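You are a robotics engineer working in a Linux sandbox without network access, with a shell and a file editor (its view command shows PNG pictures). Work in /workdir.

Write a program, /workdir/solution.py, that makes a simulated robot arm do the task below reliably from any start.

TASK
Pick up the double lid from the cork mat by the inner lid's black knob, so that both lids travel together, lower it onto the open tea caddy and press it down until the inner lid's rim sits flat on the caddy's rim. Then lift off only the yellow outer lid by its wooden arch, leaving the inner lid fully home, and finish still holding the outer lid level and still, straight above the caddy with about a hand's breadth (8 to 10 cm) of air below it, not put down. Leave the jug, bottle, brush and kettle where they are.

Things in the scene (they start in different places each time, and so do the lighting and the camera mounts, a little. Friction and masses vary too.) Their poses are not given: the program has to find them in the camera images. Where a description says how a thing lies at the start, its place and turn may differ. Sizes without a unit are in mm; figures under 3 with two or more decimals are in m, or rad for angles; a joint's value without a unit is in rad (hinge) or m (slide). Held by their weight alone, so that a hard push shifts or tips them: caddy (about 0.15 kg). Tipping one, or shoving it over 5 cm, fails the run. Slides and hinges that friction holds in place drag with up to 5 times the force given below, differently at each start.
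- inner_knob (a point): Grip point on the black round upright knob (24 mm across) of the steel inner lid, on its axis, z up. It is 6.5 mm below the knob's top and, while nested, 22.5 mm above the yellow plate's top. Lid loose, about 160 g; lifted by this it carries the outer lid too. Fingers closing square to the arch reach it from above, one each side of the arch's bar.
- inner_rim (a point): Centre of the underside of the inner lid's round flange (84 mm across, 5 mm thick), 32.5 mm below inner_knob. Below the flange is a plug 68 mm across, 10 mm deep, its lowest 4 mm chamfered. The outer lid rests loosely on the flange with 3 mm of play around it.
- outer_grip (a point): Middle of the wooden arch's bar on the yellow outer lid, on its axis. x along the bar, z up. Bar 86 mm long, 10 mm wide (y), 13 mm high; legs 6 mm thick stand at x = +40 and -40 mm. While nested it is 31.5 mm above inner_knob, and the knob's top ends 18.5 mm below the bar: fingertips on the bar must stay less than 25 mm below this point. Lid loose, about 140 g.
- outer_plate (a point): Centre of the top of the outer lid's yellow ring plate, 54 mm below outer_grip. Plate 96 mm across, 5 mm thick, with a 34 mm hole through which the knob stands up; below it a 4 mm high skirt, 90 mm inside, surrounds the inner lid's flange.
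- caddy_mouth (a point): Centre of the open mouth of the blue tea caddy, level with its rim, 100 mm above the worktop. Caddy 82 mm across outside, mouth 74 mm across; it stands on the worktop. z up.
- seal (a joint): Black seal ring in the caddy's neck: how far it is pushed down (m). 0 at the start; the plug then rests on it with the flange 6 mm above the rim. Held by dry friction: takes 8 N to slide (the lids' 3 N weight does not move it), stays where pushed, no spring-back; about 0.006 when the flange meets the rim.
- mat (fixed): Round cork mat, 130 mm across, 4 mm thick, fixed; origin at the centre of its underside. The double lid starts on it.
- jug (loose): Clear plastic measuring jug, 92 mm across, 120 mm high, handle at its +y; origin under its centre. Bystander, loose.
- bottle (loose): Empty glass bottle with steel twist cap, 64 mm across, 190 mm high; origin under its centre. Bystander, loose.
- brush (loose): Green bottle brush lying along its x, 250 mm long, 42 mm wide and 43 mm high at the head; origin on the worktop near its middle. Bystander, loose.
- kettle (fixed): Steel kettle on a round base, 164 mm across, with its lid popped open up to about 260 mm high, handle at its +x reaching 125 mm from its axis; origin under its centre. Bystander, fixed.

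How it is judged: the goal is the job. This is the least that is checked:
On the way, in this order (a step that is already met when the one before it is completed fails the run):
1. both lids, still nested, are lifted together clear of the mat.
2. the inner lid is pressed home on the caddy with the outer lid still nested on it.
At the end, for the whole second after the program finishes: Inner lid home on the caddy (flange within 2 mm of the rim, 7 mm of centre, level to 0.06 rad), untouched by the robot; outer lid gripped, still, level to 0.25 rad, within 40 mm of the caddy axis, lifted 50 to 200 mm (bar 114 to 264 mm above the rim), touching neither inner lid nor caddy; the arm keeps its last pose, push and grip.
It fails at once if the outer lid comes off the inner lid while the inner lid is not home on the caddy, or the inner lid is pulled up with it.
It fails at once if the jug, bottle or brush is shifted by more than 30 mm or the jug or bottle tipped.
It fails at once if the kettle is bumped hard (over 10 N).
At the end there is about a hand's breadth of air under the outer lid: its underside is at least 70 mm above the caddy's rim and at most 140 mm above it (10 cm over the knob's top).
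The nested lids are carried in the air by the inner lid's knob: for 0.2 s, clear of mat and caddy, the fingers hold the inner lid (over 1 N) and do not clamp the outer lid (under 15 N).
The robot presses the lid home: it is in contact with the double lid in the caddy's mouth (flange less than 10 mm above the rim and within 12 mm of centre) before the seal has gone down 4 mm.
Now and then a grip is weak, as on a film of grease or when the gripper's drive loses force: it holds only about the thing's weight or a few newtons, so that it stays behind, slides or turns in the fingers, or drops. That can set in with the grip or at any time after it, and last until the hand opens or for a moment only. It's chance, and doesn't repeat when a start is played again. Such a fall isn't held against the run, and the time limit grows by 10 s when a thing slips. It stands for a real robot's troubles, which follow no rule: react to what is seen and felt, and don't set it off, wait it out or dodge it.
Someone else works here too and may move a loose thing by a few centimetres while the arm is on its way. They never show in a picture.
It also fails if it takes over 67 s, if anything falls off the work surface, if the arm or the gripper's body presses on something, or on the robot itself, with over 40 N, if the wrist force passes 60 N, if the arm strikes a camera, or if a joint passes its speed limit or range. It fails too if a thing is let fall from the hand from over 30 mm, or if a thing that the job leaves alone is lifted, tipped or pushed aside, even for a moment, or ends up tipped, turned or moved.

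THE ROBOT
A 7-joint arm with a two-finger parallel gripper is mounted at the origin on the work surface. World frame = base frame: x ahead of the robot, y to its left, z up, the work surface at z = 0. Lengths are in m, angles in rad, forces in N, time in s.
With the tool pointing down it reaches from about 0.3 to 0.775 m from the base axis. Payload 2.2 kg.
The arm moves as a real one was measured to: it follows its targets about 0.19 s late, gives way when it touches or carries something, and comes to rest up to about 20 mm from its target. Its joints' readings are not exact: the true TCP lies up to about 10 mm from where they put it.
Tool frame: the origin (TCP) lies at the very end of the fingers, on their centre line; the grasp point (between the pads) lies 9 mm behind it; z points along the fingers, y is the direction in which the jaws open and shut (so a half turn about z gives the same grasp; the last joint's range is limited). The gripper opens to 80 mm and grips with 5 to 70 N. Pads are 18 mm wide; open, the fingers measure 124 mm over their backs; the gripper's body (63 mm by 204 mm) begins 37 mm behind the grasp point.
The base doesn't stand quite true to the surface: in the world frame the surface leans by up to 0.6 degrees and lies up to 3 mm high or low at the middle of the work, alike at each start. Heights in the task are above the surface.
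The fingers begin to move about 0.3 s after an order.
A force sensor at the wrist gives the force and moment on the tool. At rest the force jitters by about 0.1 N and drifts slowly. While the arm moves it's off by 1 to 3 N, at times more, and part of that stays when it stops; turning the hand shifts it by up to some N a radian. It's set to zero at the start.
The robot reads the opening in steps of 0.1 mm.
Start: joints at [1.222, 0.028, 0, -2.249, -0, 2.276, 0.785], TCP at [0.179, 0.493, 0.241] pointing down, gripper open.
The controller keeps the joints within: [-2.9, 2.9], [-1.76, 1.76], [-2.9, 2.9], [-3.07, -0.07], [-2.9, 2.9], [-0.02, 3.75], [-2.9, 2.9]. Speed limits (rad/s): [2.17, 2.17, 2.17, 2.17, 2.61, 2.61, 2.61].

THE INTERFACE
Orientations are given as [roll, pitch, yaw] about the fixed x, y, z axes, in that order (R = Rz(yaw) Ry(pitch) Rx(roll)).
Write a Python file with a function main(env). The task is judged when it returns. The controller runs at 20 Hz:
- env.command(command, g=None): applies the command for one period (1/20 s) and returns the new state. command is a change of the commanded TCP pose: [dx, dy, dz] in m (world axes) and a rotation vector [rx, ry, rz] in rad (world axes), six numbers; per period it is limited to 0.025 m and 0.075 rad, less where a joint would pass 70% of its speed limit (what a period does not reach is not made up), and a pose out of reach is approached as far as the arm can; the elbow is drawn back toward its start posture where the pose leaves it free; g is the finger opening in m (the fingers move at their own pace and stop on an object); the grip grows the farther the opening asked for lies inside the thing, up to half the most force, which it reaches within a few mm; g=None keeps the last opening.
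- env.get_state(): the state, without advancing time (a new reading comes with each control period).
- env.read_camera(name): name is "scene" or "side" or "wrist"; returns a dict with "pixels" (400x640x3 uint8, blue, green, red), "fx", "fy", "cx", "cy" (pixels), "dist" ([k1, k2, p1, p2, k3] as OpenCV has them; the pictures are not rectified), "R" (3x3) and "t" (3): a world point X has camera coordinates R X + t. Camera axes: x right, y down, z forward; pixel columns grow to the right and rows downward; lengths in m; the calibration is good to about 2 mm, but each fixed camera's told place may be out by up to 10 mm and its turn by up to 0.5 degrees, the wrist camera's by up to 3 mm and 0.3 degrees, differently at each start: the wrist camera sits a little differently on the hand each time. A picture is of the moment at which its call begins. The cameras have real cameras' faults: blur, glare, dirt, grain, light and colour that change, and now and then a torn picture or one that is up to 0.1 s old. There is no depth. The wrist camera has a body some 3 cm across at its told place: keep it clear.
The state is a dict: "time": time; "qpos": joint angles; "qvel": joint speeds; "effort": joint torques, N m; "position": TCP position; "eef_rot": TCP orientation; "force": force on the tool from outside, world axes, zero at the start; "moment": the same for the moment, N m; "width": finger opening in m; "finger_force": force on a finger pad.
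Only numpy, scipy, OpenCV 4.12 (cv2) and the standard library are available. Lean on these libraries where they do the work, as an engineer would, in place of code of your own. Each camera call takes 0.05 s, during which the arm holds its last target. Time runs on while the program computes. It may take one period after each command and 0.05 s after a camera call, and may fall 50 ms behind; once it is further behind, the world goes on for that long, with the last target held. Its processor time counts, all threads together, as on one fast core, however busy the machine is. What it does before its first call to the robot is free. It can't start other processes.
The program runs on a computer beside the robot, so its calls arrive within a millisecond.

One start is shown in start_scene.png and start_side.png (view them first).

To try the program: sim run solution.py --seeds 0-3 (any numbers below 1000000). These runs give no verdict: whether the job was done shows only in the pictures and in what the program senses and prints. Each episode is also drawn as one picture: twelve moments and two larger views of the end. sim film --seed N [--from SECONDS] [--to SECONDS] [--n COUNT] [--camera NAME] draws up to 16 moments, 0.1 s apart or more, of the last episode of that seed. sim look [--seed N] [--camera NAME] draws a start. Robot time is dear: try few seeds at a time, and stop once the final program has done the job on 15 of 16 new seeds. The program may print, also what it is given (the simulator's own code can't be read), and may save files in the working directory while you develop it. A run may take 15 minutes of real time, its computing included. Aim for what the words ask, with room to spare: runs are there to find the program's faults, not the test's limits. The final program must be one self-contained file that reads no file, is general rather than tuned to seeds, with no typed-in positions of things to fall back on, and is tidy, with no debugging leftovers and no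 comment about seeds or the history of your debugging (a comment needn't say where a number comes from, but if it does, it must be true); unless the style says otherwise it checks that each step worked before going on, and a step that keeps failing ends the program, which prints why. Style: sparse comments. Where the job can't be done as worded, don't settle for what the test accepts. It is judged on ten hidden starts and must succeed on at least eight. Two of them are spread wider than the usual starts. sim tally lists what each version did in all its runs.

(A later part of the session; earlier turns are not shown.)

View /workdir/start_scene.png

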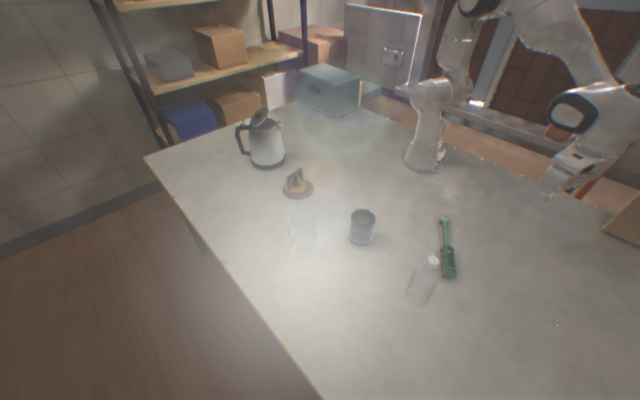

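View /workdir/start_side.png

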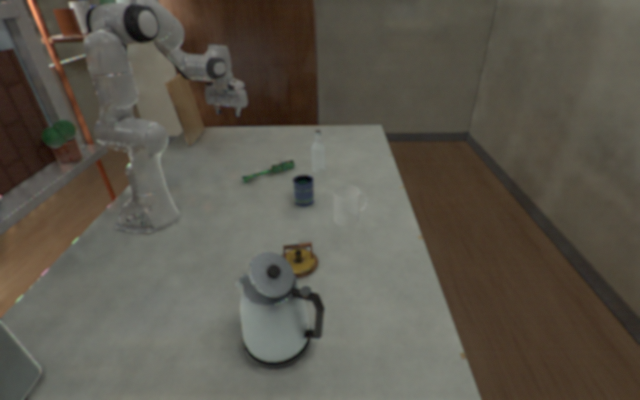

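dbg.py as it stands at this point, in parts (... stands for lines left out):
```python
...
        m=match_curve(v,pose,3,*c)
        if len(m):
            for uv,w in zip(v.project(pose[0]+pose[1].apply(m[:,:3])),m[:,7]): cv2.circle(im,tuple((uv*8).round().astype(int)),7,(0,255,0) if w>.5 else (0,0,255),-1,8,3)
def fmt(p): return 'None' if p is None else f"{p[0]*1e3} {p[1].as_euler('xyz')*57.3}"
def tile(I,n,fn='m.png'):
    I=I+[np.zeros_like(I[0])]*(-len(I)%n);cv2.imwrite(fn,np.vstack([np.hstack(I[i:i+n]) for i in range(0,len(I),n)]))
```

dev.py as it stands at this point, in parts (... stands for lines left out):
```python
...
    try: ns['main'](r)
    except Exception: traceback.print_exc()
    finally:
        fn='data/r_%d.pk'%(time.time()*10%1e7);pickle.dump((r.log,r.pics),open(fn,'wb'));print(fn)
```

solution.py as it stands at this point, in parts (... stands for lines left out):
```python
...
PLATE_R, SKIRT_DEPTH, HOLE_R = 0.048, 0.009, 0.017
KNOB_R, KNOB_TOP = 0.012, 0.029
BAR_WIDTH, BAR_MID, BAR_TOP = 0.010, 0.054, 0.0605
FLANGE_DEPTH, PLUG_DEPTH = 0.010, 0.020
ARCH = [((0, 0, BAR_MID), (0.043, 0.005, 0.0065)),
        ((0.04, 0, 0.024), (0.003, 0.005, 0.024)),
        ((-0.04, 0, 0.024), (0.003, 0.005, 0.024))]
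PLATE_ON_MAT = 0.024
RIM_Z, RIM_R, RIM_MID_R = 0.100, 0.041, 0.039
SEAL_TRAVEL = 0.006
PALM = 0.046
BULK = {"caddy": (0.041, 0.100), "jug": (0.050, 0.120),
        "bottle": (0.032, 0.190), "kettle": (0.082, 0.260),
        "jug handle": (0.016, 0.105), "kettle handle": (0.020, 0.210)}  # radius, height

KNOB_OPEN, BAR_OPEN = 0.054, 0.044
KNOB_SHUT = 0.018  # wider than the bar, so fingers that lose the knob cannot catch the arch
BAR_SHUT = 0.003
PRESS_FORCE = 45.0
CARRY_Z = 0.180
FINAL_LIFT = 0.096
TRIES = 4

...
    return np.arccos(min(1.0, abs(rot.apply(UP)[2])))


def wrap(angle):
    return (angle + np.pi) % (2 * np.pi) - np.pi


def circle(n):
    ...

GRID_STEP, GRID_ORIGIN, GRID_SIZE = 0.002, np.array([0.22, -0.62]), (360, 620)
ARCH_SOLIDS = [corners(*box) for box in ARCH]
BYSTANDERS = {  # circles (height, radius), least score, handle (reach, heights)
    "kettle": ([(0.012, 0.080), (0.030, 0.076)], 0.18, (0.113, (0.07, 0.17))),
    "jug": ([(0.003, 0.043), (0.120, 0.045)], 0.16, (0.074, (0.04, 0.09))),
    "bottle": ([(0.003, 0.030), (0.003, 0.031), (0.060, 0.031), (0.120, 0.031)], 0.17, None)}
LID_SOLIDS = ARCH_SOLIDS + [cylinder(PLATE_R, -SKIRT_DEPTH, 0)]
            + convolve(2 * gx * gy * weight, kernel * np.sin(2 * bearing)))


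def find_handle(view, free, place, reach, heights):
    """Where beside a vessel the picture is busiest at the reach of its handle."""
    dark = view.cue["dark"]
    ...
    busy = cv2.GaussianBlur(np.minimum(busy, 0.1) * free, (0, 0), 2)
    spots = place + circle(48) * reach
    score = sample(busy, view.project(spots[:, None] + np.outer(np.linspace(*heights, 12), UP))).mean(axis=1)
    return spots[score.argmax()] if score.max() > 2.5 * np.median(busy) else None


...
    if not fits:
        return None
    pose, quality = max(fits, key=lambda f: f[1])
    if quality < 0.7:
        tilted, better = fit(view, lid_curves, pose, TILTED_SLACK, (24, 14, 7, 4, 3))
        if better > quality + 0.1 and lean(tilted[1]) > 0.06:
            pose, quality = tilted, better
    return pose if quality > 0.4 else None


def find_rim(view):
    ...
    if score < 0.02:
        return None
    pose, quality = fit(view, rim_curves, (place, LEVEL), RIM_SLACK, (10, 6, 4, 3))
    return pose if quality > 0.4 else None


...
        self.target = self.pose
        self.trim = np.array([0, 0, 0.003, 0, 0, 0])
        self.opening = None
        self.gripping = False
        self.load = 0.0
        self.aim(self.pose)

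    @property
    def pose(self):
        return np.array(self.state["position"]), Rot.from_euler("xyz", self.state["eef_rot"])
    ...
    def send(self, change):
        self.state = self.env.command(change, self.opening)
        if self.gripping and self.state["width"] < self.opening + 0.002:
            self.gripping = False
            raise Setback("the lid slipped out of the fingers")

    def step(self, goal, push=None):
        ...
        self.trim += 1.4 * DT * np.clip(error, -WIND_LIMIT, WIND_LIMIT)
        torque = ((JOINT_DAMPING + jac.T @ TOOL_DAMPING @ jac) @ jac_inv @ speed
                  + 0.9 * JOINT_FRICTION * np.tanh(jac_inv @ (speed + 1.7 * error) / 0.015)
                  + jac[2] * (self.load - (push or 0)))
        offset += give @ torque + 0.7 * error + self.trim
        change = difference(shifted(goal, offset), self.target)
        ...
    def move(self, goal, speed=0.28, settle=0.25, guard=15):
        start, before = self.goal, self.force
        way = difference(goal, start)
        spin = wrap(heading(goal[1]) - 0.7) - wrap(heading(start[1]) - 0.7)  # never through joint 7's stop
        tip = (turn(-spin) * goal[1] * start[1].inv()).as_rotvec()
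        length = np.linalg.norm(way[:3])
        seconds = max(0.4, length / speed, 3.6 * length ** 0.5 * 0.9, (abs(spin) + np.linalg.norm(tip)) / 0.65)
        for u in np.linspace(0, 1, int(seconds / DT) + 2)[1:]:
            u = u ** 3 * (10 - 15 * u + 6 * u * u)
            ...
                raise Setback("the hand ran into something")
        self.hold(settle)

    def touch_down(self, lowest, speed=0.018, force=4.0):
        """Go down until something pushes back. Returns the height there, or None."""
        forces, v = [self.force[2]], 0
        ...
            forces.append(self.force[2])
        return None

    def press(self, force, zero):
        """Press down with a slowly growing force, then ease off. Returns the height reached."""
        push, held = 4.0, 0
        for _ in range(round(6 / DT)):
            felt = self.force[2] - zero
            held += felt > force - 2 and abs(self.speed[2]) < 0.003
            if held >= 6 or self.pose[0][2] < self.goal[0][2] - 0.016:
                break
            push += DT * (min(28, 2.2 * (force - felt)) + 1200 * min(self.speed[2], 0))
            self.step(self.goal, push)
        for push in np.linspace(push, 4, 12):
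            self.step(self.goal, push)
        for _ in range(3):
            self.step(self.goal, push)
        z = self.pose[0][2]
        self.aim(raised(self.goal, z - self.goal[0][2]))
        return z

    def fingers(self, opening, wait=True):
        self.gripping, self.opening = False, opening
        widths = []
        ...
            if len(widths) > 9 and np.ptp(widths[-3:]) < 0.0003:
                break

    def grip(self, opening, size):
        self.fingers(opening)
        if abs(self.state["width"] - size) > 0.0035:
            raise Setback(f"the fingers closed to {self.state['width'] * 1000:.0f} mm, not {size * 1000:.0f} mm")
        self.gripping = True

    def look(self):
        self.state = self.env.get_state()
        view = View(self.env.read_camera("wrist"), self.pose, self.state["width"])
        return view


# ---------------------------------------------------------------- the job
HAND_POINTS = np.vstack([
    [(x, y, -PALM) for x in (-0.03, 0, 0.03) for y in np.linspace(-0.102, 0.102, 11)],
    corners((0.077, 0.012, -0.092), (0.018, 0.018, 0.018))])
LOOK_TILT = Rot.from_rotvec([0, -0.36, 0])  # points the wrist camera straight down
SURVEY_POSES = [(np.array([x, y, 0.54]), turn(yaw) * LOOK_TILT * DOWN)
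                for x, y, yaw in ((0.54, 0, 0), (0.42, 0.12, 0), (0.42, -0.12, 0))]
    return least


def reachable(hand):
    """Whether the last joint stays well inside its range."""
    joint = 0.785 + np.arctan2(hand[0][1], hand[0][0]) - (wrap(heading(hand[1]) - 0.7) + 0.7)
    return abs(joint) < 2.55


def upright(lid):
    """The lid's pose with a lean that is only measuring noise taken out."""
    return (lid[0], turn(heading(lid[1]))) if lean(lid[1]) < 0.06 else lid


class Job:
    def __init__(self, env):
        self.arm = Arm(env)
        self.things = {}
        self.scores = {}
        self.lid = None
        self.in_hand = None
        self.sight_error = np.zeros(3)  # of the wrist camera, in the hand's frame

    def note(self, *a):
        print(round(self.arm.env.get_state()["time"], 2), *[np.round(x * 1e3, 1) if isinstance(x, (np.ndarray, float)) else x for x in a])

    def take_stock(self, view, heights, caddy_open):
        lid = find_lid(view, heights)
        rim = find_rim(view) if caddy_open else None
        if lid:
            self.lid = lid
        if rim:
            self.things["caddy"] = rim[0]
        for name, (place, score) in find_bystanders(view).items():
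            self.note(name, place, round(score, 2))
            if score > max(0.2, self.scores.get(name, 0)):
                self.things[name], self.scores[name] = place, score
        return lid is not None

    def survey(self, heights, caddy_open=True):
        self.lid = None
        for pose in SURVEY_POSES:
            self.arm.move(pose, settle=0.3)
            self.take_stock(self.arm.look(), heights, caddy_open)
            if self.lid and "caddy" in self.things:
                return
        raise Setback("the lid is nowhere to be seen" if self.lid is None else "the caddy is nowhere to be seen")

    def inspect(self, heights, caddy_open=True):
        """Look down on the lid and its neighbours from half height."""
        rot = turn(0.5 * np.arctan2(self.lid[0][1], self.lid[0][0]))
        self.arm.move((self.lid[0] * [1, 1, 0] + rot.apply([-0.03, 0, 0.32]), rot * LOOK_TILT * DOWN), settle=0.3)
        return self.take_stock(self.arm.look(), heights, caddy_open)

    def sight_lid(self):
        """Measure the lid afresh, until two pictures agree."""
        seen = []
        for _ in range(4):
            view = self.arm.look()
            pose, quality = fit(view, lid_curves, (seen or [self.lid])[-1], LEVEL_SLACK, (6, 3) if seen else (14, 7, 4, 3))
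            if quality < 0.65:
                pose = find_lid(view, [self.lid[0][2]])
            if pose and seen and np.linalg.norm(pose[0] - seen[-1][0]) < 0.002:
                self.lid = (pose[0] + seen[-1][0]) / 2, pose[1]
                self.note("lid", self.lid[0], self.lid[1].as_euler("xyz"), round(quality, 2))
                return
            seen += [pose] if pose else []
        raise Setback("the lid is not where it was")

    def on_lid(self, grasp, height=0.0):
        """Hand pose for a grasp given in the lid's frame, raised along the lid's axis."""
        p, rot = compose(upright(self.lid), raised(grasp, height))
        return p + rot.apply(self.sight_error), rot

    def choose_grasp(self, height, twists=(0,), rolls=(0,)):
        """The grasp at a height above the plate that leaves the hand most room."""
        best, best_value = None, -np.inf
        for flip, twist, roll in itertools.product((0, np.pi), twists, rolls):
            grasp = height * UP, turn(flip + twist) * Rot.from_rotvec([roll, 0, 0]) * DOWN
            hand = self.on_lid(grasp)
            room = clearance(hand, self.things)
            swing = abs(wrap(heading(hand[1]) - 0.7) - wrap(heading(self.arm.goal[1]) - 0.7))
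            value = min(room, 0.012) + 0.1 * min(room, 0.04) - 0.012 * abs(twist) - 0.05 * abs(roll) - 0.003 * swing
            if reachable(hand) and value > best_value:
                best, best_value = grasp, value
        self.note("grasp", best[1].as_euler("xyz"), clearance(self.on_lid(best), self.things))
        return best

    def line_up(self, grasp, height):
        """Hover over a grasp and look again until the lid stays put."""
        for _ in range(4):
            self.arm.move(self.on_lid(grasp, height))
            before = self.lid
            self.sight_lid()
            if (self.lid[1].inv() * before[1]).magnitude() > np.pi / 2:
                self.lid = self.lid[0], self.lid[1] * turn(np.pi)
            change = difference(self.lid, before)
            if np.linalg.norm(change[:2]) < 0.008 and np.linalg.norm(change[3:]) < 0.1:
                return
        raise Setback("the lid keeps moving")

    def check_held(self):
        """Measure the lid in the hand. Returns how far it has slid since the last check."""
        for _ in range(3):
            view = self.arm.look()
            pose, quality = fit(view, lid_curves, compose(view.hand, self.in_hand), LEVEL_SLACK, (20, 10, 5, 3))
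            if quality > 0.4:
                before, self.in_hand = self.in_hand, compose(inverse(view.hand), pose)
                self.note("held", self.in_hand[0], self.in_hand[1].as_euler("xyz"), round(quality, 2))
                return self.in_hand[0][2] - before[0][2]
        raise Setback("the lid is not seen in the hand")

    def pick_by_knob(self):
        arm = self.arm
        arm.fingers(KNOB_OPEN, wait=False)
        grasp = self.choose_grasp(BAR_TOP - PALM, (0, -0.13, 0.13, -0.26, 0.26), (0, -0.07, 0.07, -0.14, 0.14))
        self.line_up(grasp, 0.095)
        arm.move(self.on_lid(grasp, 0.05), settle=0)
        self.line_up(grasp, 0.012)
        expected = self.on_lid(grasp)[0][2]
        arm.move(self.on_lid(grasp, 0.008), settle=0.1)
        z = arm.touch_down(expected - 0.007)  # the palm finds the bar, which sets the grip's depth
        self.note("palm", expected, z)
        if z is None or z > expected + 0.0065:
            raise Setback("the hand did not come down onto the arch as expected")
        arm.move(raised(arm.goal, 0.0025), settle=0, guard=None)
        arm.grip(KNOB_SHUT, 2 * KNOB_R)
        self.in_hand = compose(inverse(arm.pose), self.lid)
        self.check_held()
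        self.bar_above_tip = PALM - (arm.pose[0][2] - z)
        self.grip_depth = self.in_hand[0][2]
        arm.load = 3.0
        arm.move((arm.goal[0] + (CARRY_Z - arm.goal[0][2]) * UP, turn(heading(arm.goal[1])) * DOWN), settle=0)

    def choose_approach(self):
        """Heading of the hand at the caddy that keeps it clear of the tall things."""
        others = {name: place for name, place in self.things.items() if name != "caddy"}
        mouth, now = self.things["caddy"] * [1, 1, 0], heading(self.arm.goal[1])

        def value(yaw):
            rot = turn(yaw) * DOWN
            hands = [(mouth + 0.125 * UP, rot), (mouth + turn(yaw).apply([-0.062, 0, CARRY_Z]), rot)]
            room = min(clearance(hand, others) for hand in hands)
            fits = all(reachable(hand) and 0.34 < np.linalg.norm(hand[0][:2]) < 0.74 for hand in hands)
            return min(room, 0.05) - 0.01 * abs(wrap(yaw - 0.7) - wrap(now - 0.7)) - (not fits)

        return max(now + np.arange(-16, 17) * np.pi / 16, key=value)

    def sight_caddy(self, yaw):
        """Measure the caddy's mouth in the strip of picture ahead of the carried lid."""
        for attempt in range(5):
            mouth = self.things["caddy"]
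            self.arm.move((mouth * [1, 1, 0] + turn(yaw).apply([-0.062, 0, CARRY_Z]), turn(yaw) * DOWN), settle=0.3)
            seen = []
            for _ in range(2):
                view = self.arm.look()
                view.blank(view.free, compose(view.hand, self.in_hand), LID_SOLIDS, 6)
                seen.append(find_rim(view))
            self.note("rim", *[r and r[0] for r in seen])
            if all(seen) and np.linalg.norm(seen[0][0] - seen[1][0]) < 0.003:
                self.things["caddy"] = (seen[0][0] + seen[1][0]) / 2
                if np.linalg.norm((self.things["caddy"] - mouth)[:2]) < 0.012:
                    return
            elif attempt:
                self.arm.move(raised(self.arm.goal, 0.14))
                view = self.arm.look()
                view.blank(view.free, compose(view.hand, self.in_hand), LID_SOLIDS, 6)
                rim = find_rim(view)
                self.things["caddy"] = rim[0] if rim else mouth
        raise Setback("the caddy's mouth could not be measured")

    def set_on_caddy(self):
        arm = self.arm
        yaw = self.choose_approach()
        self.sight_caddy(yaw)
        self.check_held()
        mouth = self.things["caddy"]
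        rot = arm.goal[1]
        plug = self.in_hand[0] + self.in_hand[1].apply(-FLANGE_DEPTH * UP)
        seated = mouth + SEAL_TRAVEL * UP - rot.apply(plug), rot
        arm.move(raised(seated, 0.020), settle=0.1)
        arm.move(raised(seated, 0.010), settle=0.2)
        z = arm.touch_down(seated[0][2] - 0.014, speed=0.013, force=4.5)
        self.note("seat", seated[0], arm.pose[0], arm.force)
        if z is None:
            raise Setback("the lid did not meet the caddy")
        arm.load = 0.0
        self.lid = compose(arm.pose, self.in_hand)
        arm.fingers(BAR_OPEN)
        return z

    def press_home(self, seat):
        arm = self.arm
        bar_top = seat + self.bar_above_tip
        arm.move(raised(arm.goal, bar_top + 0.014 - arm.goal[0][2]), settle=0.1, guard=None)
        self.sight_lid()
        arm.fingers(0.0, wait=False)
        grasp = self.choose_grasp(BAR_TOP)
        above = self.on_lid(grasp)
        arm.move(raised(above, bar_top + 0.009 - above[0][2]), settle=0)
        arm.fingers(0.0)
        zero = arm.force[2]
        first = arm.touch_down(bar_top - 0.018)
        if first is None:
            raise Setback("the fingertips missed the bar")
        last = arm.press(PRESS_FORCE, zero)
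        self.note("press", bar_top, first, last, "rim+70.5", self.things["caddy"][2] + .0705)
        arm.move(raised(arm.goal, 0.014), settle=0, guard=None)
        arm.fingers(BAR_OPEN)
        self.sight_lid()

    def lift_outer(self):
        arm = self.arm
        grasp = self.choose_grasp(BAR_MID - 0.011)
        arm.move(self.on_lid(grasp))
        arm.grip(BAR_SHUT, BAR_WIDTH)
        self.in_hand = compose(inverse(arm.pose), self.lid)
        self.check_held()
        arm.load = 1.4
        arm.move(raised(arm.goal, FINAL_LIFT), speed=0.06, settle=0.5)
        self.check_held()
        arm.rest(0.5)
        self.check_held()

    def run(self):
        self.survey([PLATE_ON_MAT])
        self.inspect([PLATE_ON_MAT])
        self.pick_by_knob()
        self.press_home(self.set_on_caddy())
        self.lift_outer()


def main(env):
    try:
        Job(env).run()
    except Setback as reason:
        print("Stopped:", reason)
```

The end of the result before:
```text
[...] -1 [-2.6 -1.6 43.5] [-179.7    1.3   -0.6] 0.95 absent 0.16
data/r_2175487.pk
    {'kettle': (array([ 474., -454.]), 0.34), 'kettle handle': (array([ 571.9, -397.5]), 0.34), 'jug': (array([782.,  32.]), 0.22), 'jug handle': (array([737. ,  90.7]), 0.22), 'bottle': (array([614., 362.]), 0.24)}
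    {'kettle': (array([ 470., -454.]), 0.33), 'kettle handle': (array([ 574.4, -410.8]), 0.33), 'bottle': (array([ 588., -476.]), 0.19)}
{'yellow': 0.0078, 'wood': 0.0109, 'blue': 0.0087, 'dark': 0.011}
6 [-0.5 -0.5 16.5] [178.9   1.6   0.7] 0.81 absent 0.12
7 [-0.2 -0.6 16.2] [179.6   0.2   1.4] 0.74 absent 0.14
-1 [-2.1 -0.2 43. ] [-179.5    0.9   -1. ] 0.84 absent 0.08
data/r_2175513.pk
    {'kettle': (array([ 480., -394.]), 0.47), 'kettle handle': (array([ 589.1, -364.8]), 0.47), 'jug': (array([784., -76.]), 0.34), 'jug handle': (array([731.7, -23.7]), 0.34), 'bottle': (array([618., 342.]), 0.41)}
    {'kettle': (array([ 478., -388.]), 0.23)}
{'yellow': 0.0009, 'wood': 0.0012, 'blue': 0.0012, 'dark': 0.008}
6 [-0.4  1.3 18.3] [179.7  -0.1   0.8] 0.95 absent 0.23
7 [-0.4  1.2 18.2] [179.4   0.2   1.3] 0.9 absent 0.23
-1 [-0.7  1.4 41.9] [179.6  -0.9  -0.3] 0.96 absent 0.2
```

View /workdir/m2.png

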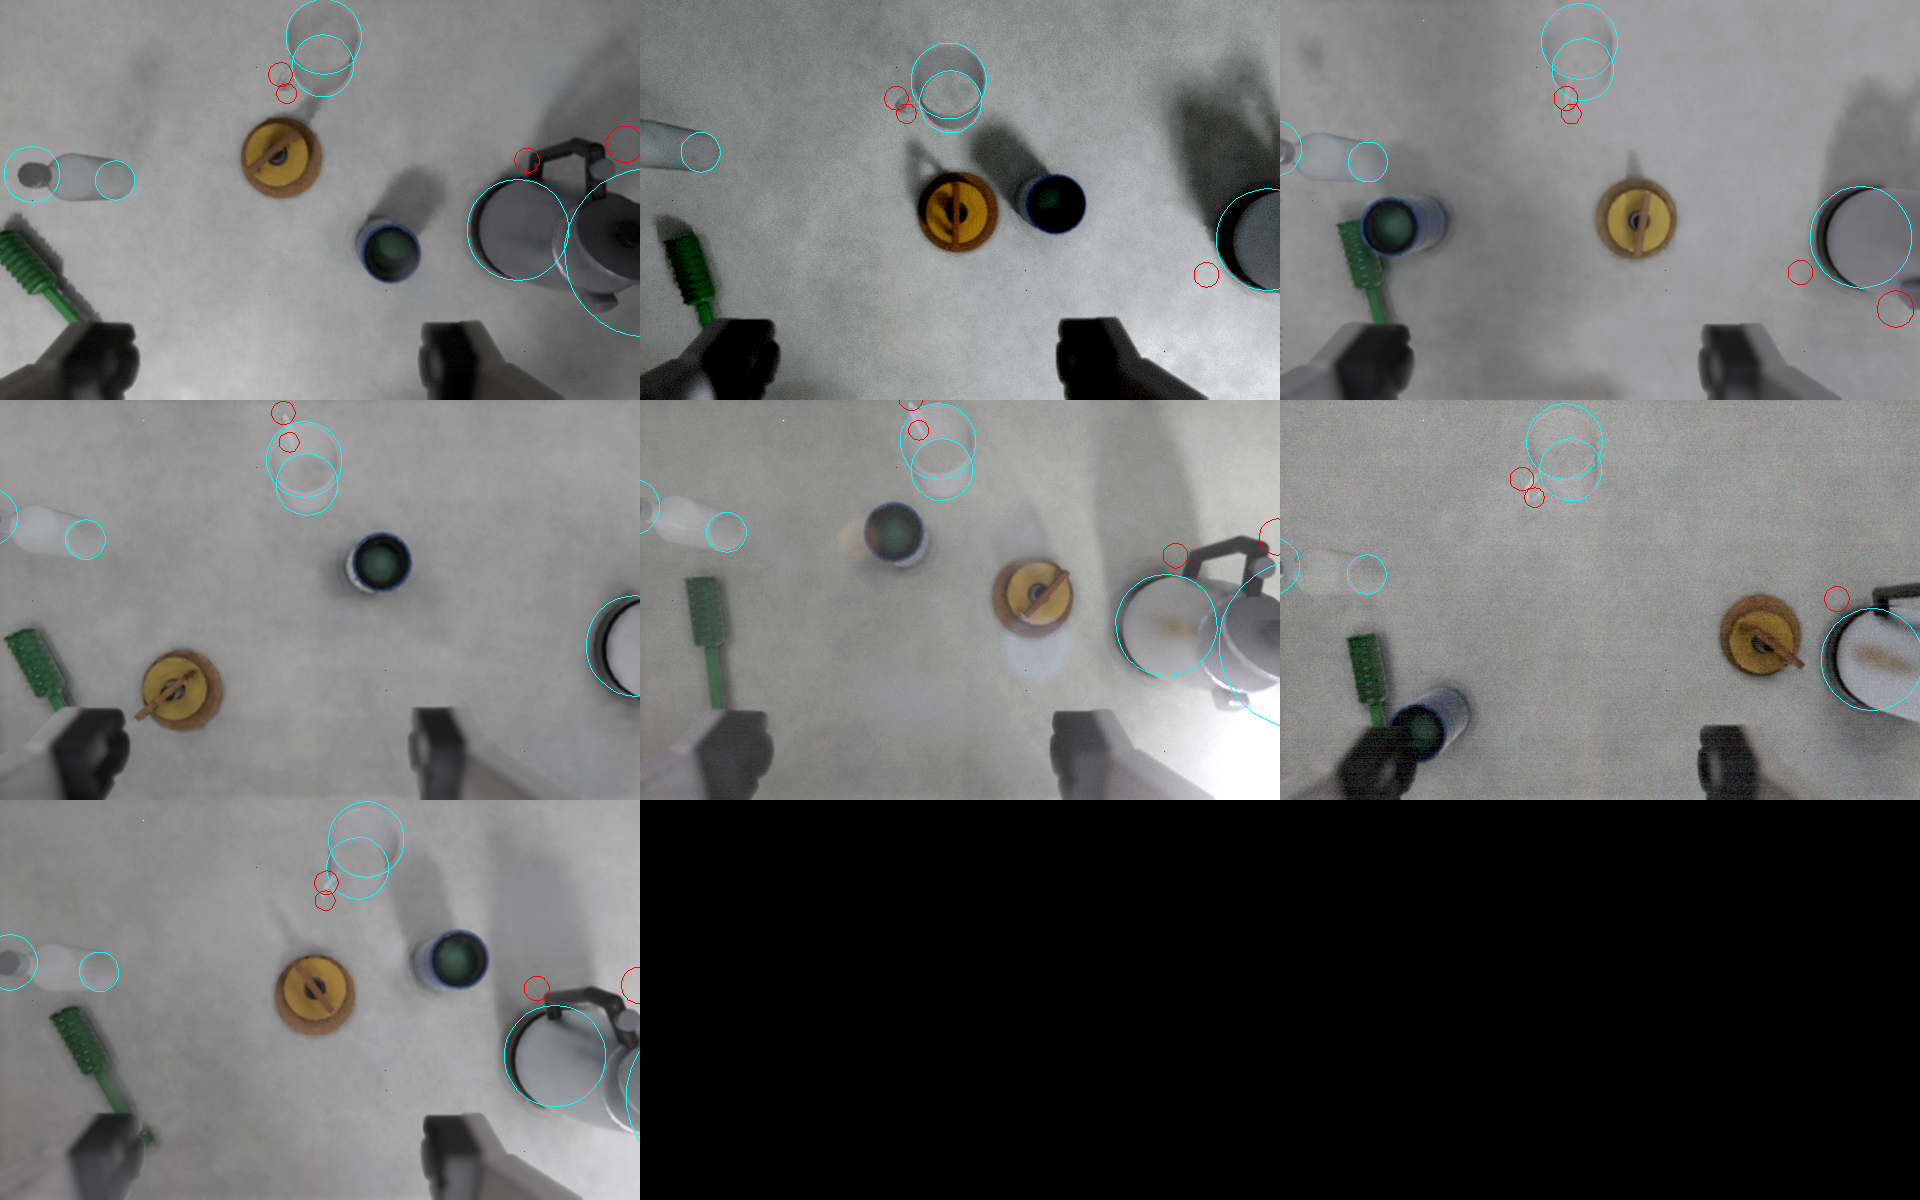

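```bash
cd /workdir; python3 - <<'E'
import glob,pickle,numpy as np
for f in sorted(glob.glob('data/r_*')):
    log,_=pickle.load(open(f,'rb'));F=np.array([l[0]['force'] for l in log]);k=F[:,2].argmax();print(F[k].round(1),F[k-50].round(1))
s=open('solution.py').read()
s=s.replace('(0.113, (0.07, 0.17))','(0.113, (0.07, 0.17), 0.035)').replace('(0.074, (0.04, 0.09))','(0.074, (0.04, 0.09), 0)').replace('handle (reach, heights)','handle (reach, heights, least contrast)')
s=s.replace('def find_handle(view, free, place, reach, heights):','def find_handle(view, free, place, reach, heights, least):').replace('score.max() > 2.5 * np.median(busy)','score.max() > max(least, 2.5 * np.median(busy))')
s=s.replace('''    if quality < 0.7:
        tilted''','''    if quality < 0.85:
        tilted''').replace("better > quality + 0.1 and","better > quality + 0.05 and")
s=s.replace('''    return pose if quality > 0.4 else None


def find_rim''','''    return pose if quality > 0.5 else None


def find_rim''')
s=s.replace('''    return pose if quality > 0.4 else None
''','''    return pose[0] if quality > 0.5 and abs(pose[0][2] - RIM_Z) < 0.03 else None
''')
s=s.replace('''def wrap(angle):
    return (angle + np.pi) % (2 * np.pi) - np.pi
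''','''def wound(yaw):
    """A hand heading, wrapped at the middle of the gap in the last joint's range."""
    return (yaw + 0.75 * np.pi) % (2 * np.pi) - 0.75 * np.pi


def swing(start, end):
    return wound(heading(end)) - wound(heading(start))
''')
s=s.replace("wrap(heading(goal[1]) - 0.7) - wrap(heading(start[1]) - 0.7)  # never through joint 7's stop","swing(start[1], goal[1])").replace("3.6 * length ** 0.5 * 0.9","3.2 * length ** 0.5")
s=s.replace('''            self.gripping = False
            raise Setback("the lid slipped''','''            self.gripping = False
            self.aim(self.pose)
            raise Setback("the lid slipped''')
s=s.replace('''        self.load = 0.0
        self.aim(self.pose)
''','''        self.load = 0.0
        self.speed = np.zeros(6)
        self.aim(self.pose)
''').replace("jac[2] * (self.load - (push or 0)))","jac[2] * (self.load * self.gripping - (push or 0)))")
a=s.index('    def press(self');b=s.index('    def fingers(self')
s=s[:a]+'''    def press(self, force, zero):
        """Press down with a slowly growing force, then ease off. Returns the height reached."""
        start, push, held = self.goal, 4.0, 0
        for _ in range(round(6 / DT)):
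            felt = self.force - zero
            held += felt[2] > force - 2 and abs(self.speed[2]) < 0.003
            if held >= 6 or self.pose[0][2] < start[0][2] - 0.016:
                break
            push += DT * (min(28, 2.2 * (force - felt[2])) + 1200 * min(self.speed[2], 0))
            drift = self.goal[0] - start[0] + 0.0012 * DT * felt * [1, 1, 0]  # yields to side forces
            self.aim((start[0] + np.clip(drift, -0.004, 0.004), start[1]))
            self.step(self.goal, push)
        for push in np.r_[np.linspace(push, 4, 12), 4, 4, 4]:
            self.step(self.goal, push)
        self.aim((self.pose[0], start[1]))
        return self.pose[0][2]

'''+s[b:]
s=s.replace('''    def grip(self, opening, size):
        self.fingers(opening)
''','''    @property
    def firm(self):
        return self.state["finger_force"] > 15

    def grip(self, opening, size, load):
        self.fingers(opening)
''').replace('''        self.gripping = True

''','''        if not self.firm:
            raise Setback("the grip is weak")
        self.gripping, self.load = True, load

''').replace('''        view = View(self.env.read_camera("wrist"), self.pose, self.state["width"])
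        return view
''','''        return View(self.env.read_camera("wrist"), self.pose, self.state["width"])
''')
s=s.replace('''FLANGE_DEPTH, PLUG_DEPTH = 0.010, 0.020
''','').replace('''PLATE_ON_MAT = 0.024
''','''PLATE_ON_MAT = 0.024
PLATE_HOME = 0.010  # above the caddy's rim
ANY_HEIGHT = (0.015, 0.06, 0.113, 0.145)
''').replace('"kettle handle": (0.020, 0.210)}  # radius, height','"kettle handle": (0.020, 0.210),\n        "knob": (KNOB_R, 0.139)}  # radius, height')
s=s.replace('''PALM = 0.046
''','''PALM = 0.046  # behind the fingertips
''').replace('''PRESS_FORCE = 45.0
CARRY_Z = 0.180
''','''PRESS_FORCES = (44.0, 50.0)
CARRY_Z, CLEAR_Z = 0.178, 0.30
LOOK_BACK = 0.062  # puts the caddy's mouth in view ahead of the carried lid
''')
s=s[:s.index('def reachable')]+'''def reachable(hand):
    """Whether the last joint stays well inside its range."""
    return abs(np.pi / 4 + np.arctan2(hand[0][1], hand[0][0]) - wound(heading(hand[1]))) < 2.55


def upright(lid):
    """The lid's pose with a lean that is only measuring noise taken out."""
    return (lid[0], turn(heading(lid[1]))) if lean(lid[1]) < 0.06 else lid


class Job:
    def __init__(self, env):
        self.arm = Arm(env)
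        self.things, self.scores = {}, {}
        self.lid = None
        self.in_hand = None
        self.home = None
        self.side_error = None  # of the wrist camera, along the jaws
        self.seat_margin = 0.0025

    def take_stock(self, heights):
        """Update the places of all things in view. Returns whether the lid is among them."""
        view = self.arm.look()
        lid = find_lid(view, heights)
        if lid:
            self.lid = lid
            view.blank(view.free, lid, LID_SOLIDS, 3)
        covered = self.home is not None or (lid and lid[0][2] > 0.08)
        mouth = None if covered else find_rim(view)
        if mouth is not None:
            self.things["caddy"] = mouth
        for name, (place, score) in find_bystanders(view).items():
            if score > self.scores.get(name, 0):
                self.things[name], self.scores[name] = place, score
        return lid is not None

    def survey(self, heights=(PLATE_ON_MAT,)):
        found = False
        for pose in SURVEY_POSES:
            self.arm.move(pose, settle=0.3)
            for _ in range(2):
                found |= self.take_stock(heights)
                if found and "caddy" in self.things:
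                    return
        raise Setback(f"the {'caddy' if found else 'lid'} is nowhere to be seen")

    def sight_lid(self):
        """Measure the lid afresh, until two pictures agree."""
        last = None
        for _ in range(4):
            view = self.arm.look()
            pose, quality = fit(view, lid_curves, last or self.lid, LEVEL_SLACK)
            if quality < 0.7:
                pose = find_lid(view, [self.lid[0][2]])
            if pose and abs((pose[1].inv() * self.lid[1]).as_rotvec()[2]) > np.pi / 2:
                pose = pose[0], pose[1] * turn(np.pi)
            if pose and last and np.linalg.norm(pose[0] - last[0]) < 0.002:
                self.lid = (pose[0] + last[0]) / 2, pose[1]
                return
            last = pose or last
        raise Setback("the lid is not where it was")

    def sight_held(self):
        """Measure the lid in the hand. Returns how far it has slid and turned since last time."""
        before = self.in_hand
        for _ in range(3):
            view = self.arm.look()
            pose, quality = fit(view, lid_curves, compose(view.hand, before), TILTED_SLACK, (20, 10, 5, 3))
            if quality > 0.5:
                place, rot = compose(inverse(view.hand), pose)
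                turned = (rot * before[1].inv()).magnitude()
                self.in_hand = place, rot if turned > 0.06 else before[1]
                return place[2] - before[0][2], turned
        raise Setback("the lid is not seen in the hand")

    def sight_caddy(self, yaw):
        """Measure the caddy's mouth in the strip of picture ahead of the carried lid."""
        def look():
            view = self.arm.look()
            view.blank(view.free, compose(view.hand, self.in_hand), LID_SOLIDS, 6)
            return find_rim(view)

        for _ in range(5):
            mouth = self.things["caddy"]
            self.arm.move((mouth * [1, 1, 0] + turn(yaw).apply([-LOOK_BACK, 0, CARRY_Z]), self.level_hand(yaw)))
            self.sight_held()
            seen = [place for place in (look(), look()) if place is not None]
            if not seen:
                self.arm.move(raised(self.arm.goal, 0.14))
                seen = [place for place in (look(),) if place is not None]
            if seen:
                self.things["caddy"] = np.mean(seen, axis=0)
            if (len(seen) == 2 and np.linalg.norm(seen[0] - seen[1]) < 0.003
                    and np.linalg.norm((seen[0] - mouth)[:2]) < 0.012):
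                return
        raise Setback("the caddy's mouth could not be measured")

    def on_lid(self, grasp, height=0.0):
        """Hand pose for a grasp given in the lid's frame, raised along the lid's axis."""
        p, rot = compose(upright(self.lid), raised(grasp, height))
        return p - rot.apply([0, self.side_error or 0, 0]), rot

    def level_hand(self, yaw):
        """Hand orientation with this heading that holds the lid level."""
        rot = self.in_hand[1].inv()
        return turn(yaw - heading(rot)) * rot

    def hand_for(self, place):
        """Hand pose that holds the lid level at a place."""
        rot = self.level_hand(heading(self.arm.goal[1]))
        return place - rot.apply(self.in_hand[0]), rot

    def choose_grasp(self, height, twists=(0,), rolls=(0,)):
        """The grasp at a height above the plate that leaves the hand most room."""
        low = self.arm.goal[0][2] < CLEAR_Z - 0.01

        def value(option):
            hand = self.on_lid(grasp(*option))
            room = clearance(hand, self.things)
            way = abs(swing(self.arm.goal[1], hand[1]))
            return (min(room, 0.014) + 0.1 * min(room, 0.04) - 0.012 * abs(option[1]) - 0.04 * abs(option[2])
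                    - 0.003 * way - (low and way > np.pi / 2) - 2 * (not reachable(hand)))

        def grasp(flip, twist, roll):
            return height * UP, turn(flip + twist) * Rot.from_rotvec([roll, 0, 0]) * DOWN

        return grasp(*max(itertools.product((0, np.pi), twists, rolls), key=value))

    def choose_approach(self):
        """Heading of the hand at the caddy that keeps it clear of the tall things."""
        others = {name: place for name, place in self.things.items() if name != "caddy"}
        mouth, now = self.things["caddy"] * [1, 1, 0], heading(self.arm.goal[1])

        def value(yaw):
            rot = self.level_hand(yaw)
            hands = [(mouth + 0.125 * UP, rot), (mouth + turn(yaw).apply([-LOOK_BACK, 0, CARRY_Z]), rot)]
            room = min(clearance(hand, others) for hand in hands)
            fits = all(reachable(hand) and 0.34 < np.linalg.norm(hand[0][:2]) < 0.75 for hand in hands)
            return min(room, 0.05) - 0.01 * abs(wound(yaw) - wound(now)) - (not fits)

        return max(now + np.arange(-16, 16) * np.pi / 16, key=value)

    def hover(self, grasp):
        place, rot = self.on_lid(grasp)
        self.arm.move((np.r_[place[:2], CLEAR_Z], turn(heading(rot)) * DOWN))

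    def line_up(self, grasp, height):
        """Stand off above a grasp and look again until the lid stays put."""
        for _ in range(4):
            self.arm.move(self.on_lid(grasp, height), guard=10)
            before = self.lid
            self.sight_lid()
            change = difference(self.lid, before)
            if np.linalg.norm(change[:2]) < 0.008 and np.linalg.norm(change[3:]) < 0.1:
                return
        raise Setback("the lid keeps moving")

    def take(self, opening, size, load):
        self.arm.grip(opening, size, load)
        self.in_hand = compose(inverse(self.arm.pose), upright(self.lid))
        self.sight_held()

    def lower_to(self, place):
        """Lower the held lid until it rests, near a place. Returns its height above that place."""
        arm, hand = self.arm, self.hand_for(place)
        if arm.goal[0][2] > hand[0][2] + 0.025:
            arm.move(raised(hand, 0.020), settle=0.1)
        arm.move(raised(hand, 0.010), settle=0.2)
        z = arm.touch_down(hand[0][2] - 0.016, speed=0.013, force=4.5)
        if z is None:
            raise Setback("the lid found nothing to rest on")
        return z - hand[0][2]

    def release(self):
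        self.lid = compose(self.arm.pose, self.in_hand)
        self.arm.fingers(BAR_OPEN)

    def check_grip(self, resting_place):
        """Put the lid back down if it is sliding or turning in the fingers."""
        slid, turned = self.sight_held()
        if slid > 0.0025 or turned > 0.12 or not self.arm.firm:
            self.lower_to(resting_place)
            self.release()
            raise Setback("the lid was slipping in the fingers")

    def pick_by_knob(self):
        arm = self.arm
        arm.fingers(KNOB_OPEN, wait=False)
        options = BAR_TOP - PALM, TWISTS, ROLLS
        self.hover(self.choose_grasp(*options))
        self.take_stock([self.lid[0][2]])
        grasp = self.choose_grasp(*options)
        if abs(swing(arm.goal[1], self.on_lid(grasp)[1])) > 0.4:
            self.hover(grasp)
        self.line_up(grasp, 0.095)
        arm.move(self.on_lid(grasp, 0.06), settle=0)
        self.line_up(grasp, 0.016)
        expected = self.on_lid(grasp)[0][2]
        z = arm.move(self.on_lid(grasp, 0.009), settle=0.1, guard=8) or arm.touch_down(expected - 0.008)
        if z is None or z > expected + 0.0065:
            raise Setback("the palm did not come to rest on the arch")
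        arm.move(raised(arm.goal, 0.0025), settle=0, guard=None)  # as deep on the knob as the arch allows
        self.take(KNOB_SHUT, 2 * KNOB_R, 3.0)
        if self.side_error is None:
            self.side_error = np.clip(compose(self.in_hand, (0.023 * UP, LEVEL))[0][1], -0.004, 0.004)
        start = compose(arm.pose, self.in_hand)[0]
        arm.move(self.hand_for(start + 0.02 * UP), settle=0.15)
        self.check_grip(start)
        arm.move(raised(arm.goal, max(0, CARRY_Z - arm.goal[0][2])), settle=0.1)
        self.check_grip(start)

    def set_on_caddy(self):
        self.sight_caddy(self.choose_approach())
        if self.lower_to(self.things["caddy"] + (PLATE_HOME + SEAL_TRAVEL) * UP) > self.seat_margin:
            self.seat_margin += 0.0015
            raise Setback("the plug did not enter the caddy's mouth")
        self.release()

    def gap(self):
        """How far the lid is from home: sideways, and upward."""
        offset = self.lid[0] - self.things["caddy"]
        return np.linalg.norm(offset[:2]), offset[2] - PLATE_HOME

    def in_mouth(self):
        aside, above = self.gap()
        return aside < 0.008 and -0.01 < above < 0.015 and lean(self.lid[1]) < 0.15

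    def press_home(self):
        """Press on the bar with shut fingertips, which does not depend on a grip."""
        arm = self.arm
        arm.move(raised(arm.goal, max(0, self.lid[0][2] + BAR_TOP + 0.016 - arm.goal[0][2])), settle=0)
        grasp = self.choose_grasp(BAR_TOP)
        self.line_up(grasp, 0.016)
        if not self.in_mouth():
            raise Setback("the lid is not in the caddy's mouth")
        travel = 0
        for force in PRESS_FORCES:
            arm.fingers(0.0, wait=False)
            arm.move(self.on_lid(grasp, 0.011), settle=0)
            arm.fingers(0.0)
            zero = arm.force
            first = arm.touch_down(self.on_lid(grasp)[0][2] - 0.008)
            if first is None:
                raise Setback("the fingertips missed the bar")
            travel += first - arm.press(force, zero)
            arm.move(raised(arm.goal, 0.015), settle=0, guard=None)
            arm.fingers(BAR_OPEN)
            self.sight_lid()
            if self.in_mouth() and self.gap()[1] < (0.0045 if travel > 0.0045 else 0.002):
                self.home = self.things["knob"] = self.lid[0]
                return
        self.lid = None
        raise Setback(f"the lid went down only {travel * 1000:.1f} mm")

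    def close_caddy(self):
        if not self.arm.gripping and (self.jammed or not self.in_mouth()):
            self.pick_by_knob()
        if self.arm.gripping:
            self.set_on_caddy()
        self.press_home()

    def lift_outer(self):
        arm = self.arm
        if not arm.gripping:
            grasp = self.choose_grasp(BAR_MID - 0.011, rolls=ROLLS)
            if arm.goal[0][2] > CLEAR_Z - 0.01:
                self.hover(grasp)
                self.line_up(grasp, 0.07)
            self.line_up(grasp, 0.032)
            arm.move(self.on_lid(grasp), guard=10)
            self.take(BAR_SHUT, BAR_WIDTH, 1.4)
            start = compose(arm.pose, self.in_hand)[0]
            arm.move(raised(arm.goal, 0.015), settle=0.15)
            self.check_grip(start)
        end = self.home + FINAL_LIFT * UP
        above = raised(arm.goal, self.hand_for(end)[0][2] - arm.goal[0][2])
        arm.move(above, speed=0.08, settle=0)
        arm.move(self.hand_for(end), settle=0.3)
        self.check_grip(self.home)
        arm.rest(0.5)
        self.check_grip(self.home)

    def recover(self):
        """Back off upward; with an empty hand, find the lid again."""
        arm = self.arm
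        arm.aim(arm.pose)
        if arm.gripping:
            arm.move(raised(arm.goal, max(0, CARRY_Z - arm.goal[0][2])), guard=None)
            return
        arm.fingers(KNOB_OPEN)
        arm.move(raised(arm.goal, max(0, 0.2 - arm.goal[0][2])), settle=0, guard=None)
        arm.move((np.r_[arm.goal[0][:2], CLEAR_Z], turn(heading(arm.goal[1])) * DOWN))
        if not self.take_stock(ANY_HEIGHT):
            self.survey(ANY_HEIGHT)

    def attempt(self, step):
        for count in range(TRIES):
            try:
                if count:
                    self.recover()
                return step()
            except Setback as reason:
                print(f"{step.__name__}, try {count + 1}: {reason}")
        raise Setback(f"{step.__name__} failed {TRIES} times")

    def run(self):
        self.survey()
        self.attempt(self.close_caddy)
        self.attempt(self.lift_outer)


def main(env):
    try:
        Job(env).run()
        print("Done: the inner lid is home and the outer lid is held above it.")
    except Setback as reason:
        print("Stopped:", reason)
'''
s=s.replace('''        z = arm.move(self.on_lid(grasp, 0.009), settle=0.1, guard=8) or arm.touch_down(expected - 0.008)
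''','''        arm.move(self.on_lid(grasp, 0.009), settle=0.1, guard=8)
        z = arm.touch_down(expected - 0.008)
''')
s=s.replace('''        self.lid = None
        raise Setback(f"the lid went''','''        self.jammed = True
        raise Setback(f"the lid went''').replace('''        self.seat_margin = 0.0025
''','''        self.seat_margin = 0.0025
        self.jammed = False
''').replace('''            self.set_on_caddy()
        self.press_home()''','''            self.jammed = False
            self.set_on_caddy()
        self.press_home()''')
s=s.replace('''LOOK_TILT = Rot''','''TWISTS, ROLLS = (0, -0.13, 0.13, -0.26, 0.26), (0, -0.07, 0.07, -0.14, 0.14, -0.2, 0.2)
LOOK_TILT = Rot''')
open('solution.py','w').write(s)
E
cat > dev.py <<'E'
import pickle,time,os,traceback
import numpy as np
np.set_printoptions(precision=1,suppress=True,linewidth=170)
ns={}
exec(compile(open('solution.py').read(),'solution.py','exec'),ns)
FAULT=eval(open('fault.txt').read()) if os.path.exists('fault.txt') else None
class Rec:
    def __init__(s,env): s.e=env;s.log=[];s.pics=[];s.fired=0
    def get_state(s): return s.e.get_state()
    def command(s,c,g=None):
        a=s.job.arm
        if FAULT and s.fired<FAULT[1] and (s.fired or (a.gripping and eval(FAULT[0],{'j':s.job,'a':a,'np':np}))):
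            if not s.fired: print('INJECT drop',a.state['time'])
            s.fired+=1;g=FAULT[2]
        st=s.e.command(c,g);s.log.append((st,np.array(c),g,a.trail[1][0][0],a.trail[1][0][1].as_rotvec()));return st
    def read_camera(s,n):
        st=s.e.get_state();c=s.e.read_camera(n);s.pics.append(dict(c,s=st));return c
def main(env):
    r=Rec(env);J=ns['Job'];A=ns['Arm'];out=[]
    def after(C,name,f):
        o=getattr(C,name)
        def w(self,*a,**k):
            x=o(self,*a,**k);f(self,x,a);return x
        w.__name__=name;setattr(C,name,w)
    T=lambda:'%.1f'%env.get_state()['time']
    P=lambda p:f"{p[0]*1e3} {p[1].as_euler('xyz')*57.3}"
    after(J,'__init__',lambda j,x,a:setattr(r,'job',j))
    after(J,'survey',lambda j,x,a:print(T(),'survey',P(j.lid),{k:(v[:2]*1e3).round().astype(int).tolist() for k,v in j.things.items()}))
    after(J,'choose_grasp',lambda j,x,a:out.append('room%.0f'%(1e3*ns['clearance'](j.on_lid(x),j.things))+('' if abs(x[1].as_euler('xyz')[2])+ns['lean'](x[1])<.01 else str(x[1].as_euler('xyz').round(2).tolist()))))
    after(J,'recover',lambda j,x,a:print(T(),'recovered',P(j.lid)))
    after(J,'sight_held',lambda j,x,a:out.append('s%.1f/%.0f'%(x[0]*1e3,x[1]*57)))
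    after(J,'lower_to',lambda j,x,a:out.append('SEAT%.1f'%(x*1e3)))
    after(J,'in_mouth',lambda j,x,a:j.gap()[0]<.05 and out.append('gap%s'%(np.array(j.gap())*1e3)))
    after(A,'touch_down',lambda s,x,a:out.append('touch%.1f'%((x or 0)*1e3)))
    after(A,'press',lambda s,x,a:out.append('PRESSED%.1f F%s'%(x*1e3,max((l[0]['force'] for l in r.log[-60:]),key=lambda f:f[2])-a[1])))
    try: ns['main'](r)
    except Exception: traceback.print_exc()
    finally:
        j=r.job;print(' '.join(out))
        if j.home is not None and j.in_hand: print('end: lid - rim',P((ns['compose'](j.arm.pose,j.in_hand)[0]-j.things['caddy'],ns['compose'](j.arm.pose,j.in_hand)[1])),j.arm.state['width'],j.arm.state['finger_force'])
        fn='data/r_%d.pk'%(time.time()*10%1e7);pickle.dump((r.log,r.pics),open(fn,'wb'));print(fn)
E
sim run dev.py --seeds 22; sim run dev.py --seeds 31-33
```

```text
[-6.5  2.3 45. ] [-0.1  0.4  0. ]
[-4.9  2.1 44.9] [-0.5  1.1  0.1]
[-4.9 -4.8 45.8] [-1.2 -2.8  0.2]
[-3.5  2.2 44.7] [ 1.7  1.6 -0.2]
[-5.5 -0.9 45. ] [-0.6  0.3  0.1]
[-6.  -4.5 45. ] [ 0.2 -1.  -0.1]
[-5.7  1.7 44.9] [-0.8 -0.3  0. ]
seed 22: ran (32.42 s, 0.33 s of it while the program computed)
  peaks (forces smoothed over 0.04 s; joint_speed as a share of its limit): {'wrist_N': 43.3, 'joint_speed': 0.55}
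  printed:
    3.2 survey [552.6  -8.3  16.4] [-0.   0.  -1.6] {'caddy': [567, -145], 'kettle': [506, -510], 'jug': [730, -2], 'jug handle': [711, 69], 'bottle': [650, 404]}
    Done: the inner lid is home and the outer lid is held above it.
    room6[2.94, 0.0, 0.0] room8[2.94, 0.0, 0.0] touch43.5 s1.6/3 s-2.8/1 s0.4/2 s-0.3/2 touch137.6 SEAT-0.4 room106 gap[2.3 4.1] touch181.5 PRESSED175.4 F[-0.6  0.3 43.4] gap[ 1.5 -1.5] room62 s-0.7/3 s0.3/1 s0.1/1 s0.0/2
    end: lid - rim [ -1.4  -1.3 103.8] [0.1 0.1 0. ] 0.009797 25.742087066173553
    data/r_2180155.pk
seed 22 drawn, picture: /workdir/pics/film_15_22.png
1 run
seed 31: ran (48.85 s, 0.75 s of it while the program computed)
  peaks (forces smoothed over 0.04 s; joint_speed as a share of its limit): {'wrist_N': 43.04, 'joint_speed': 0.33}; upsets: ['caddy was moved 18 mm at 7.1 s']
  printed:
    3.1 survey [617.3  24.7  22.7] [ -0.   -0.  -33.9] {'caddy': [542, -178], 'kettle': [488, -350], 'kettle handle': [578, -281], 'jug': [764, -2], 'jug handle': [712, 50]}
    close_caddy, try 1: the lid was slipping in the fingers
    20.4 recovered [612.8  25.7  27. ] [ -0.   -0.  -34.2]
    Done: the inner lid is home and the outer lid is held above it.
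    room18 room21 touch44.3 s-0.6/3 s0.2/2 s3.6/3 touch49.7 SEAT-0.1 room21 room21 touch44.2 s-0.7/2 s0.3/2 s-0.3/3 s0.4/3 touch136.9 SEAT-0.6 room21 gap[1.1 5.1] touch181.3 PRESSED175.3 F[-0.7  0.3 43.2] gap[ 0.8 -0.8] room21 s-0.4/2 s0.2/2 s-0.3/2 s-0.0/2
    end: lid - rim [ -1.8  -0.3 105.9] [  0.    0.  -44.2] 0.009696 35.000070333480835
    data/r_2181661.pk
seed 32: ran (33.09 s, 0.29 s of it while the program computed)
  peaks (forces smoothed over 0.04 s; joint_speed as a share of its limit): {'wrist_N': 42.61, 'joint_speed': 0.33}
  printed:
    3.2 survey [544.1 221.   20.5] [ 0.  -0.   6.4] {'caddy': [565, 7], 'kettle': [516, -420], 'kettle handle': [625, -391], 'jug': [796, -40], 'jug handle': [728, -12], 'bottle': [652, 344]}
    Done: the inner lid is home and the outer lid is held above it.
    room59 room59 touch45.5 s-0.4/2 s0.2/1 s-0.0/1 s0.2/1 touch138.2 SEAT-0.2 room123 gap[0.8 5. ] touch182.3 PRESSED176.2 F[-0.8  0.  43.2] gap[ 1.2 -1.2] room64 s-1.0/1 s0.3/1 s-0.2/1 s0.0/1
    end: lid - rim [ -2.5  -0.4 105.5] [0.  0.  5.7] 0.009696 35.000009536743164
    data/r_2181240.pk
seed 33: ran (34.06 s, 0.26 s of it while the program computed)
  peaks (forces smoothed over 0.04 s; joint_speed as a share of its limit): {'wrist_N': 43.0, 'joint_speed': 0.33}; upsets: ['caddy was moved 18 mm at 14.2 s']
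  printed:
    3.1 survey [536. 188.  26.] [-0.  -0.  47.3] {'caddy': [581, -130], 'kettle': [496, -318], 'kettle handle': [608, -333], 'jug': [700, 10], 'jug handle': [636, 47], 'bottle': [602, 378]}
    Done: the inner lid is home and the outer lid is held above it.
    room51 room55 touch45.2 s-0.2/2 s0.4/2 s-0.4/2 s-0.5/2 s0.3/2 touch137.8 SEAT1.4 room106 gap[1.4 6.6] touch181.7 PRESSED175.6 F[-1.1  0.2 43.3] gap[0.8 0.6] room63 s-0.5/1 s0.0/1 s-0.2/1 s0.0/1
    end: lid - rim [ -0.6  -0.9 106.2] [ 0.2 -0.  58.7] 0.009696 34.99216139316559
    data/r_2181280.pk
seed 31 drawn, picture: /workdir/pics/film_18_31.png
seed 32 drawn, picture: /workdir/pics/film_18_32.png
seed 33 drawn, picture: /workdir/pics/film_18_33.png
3 run
```

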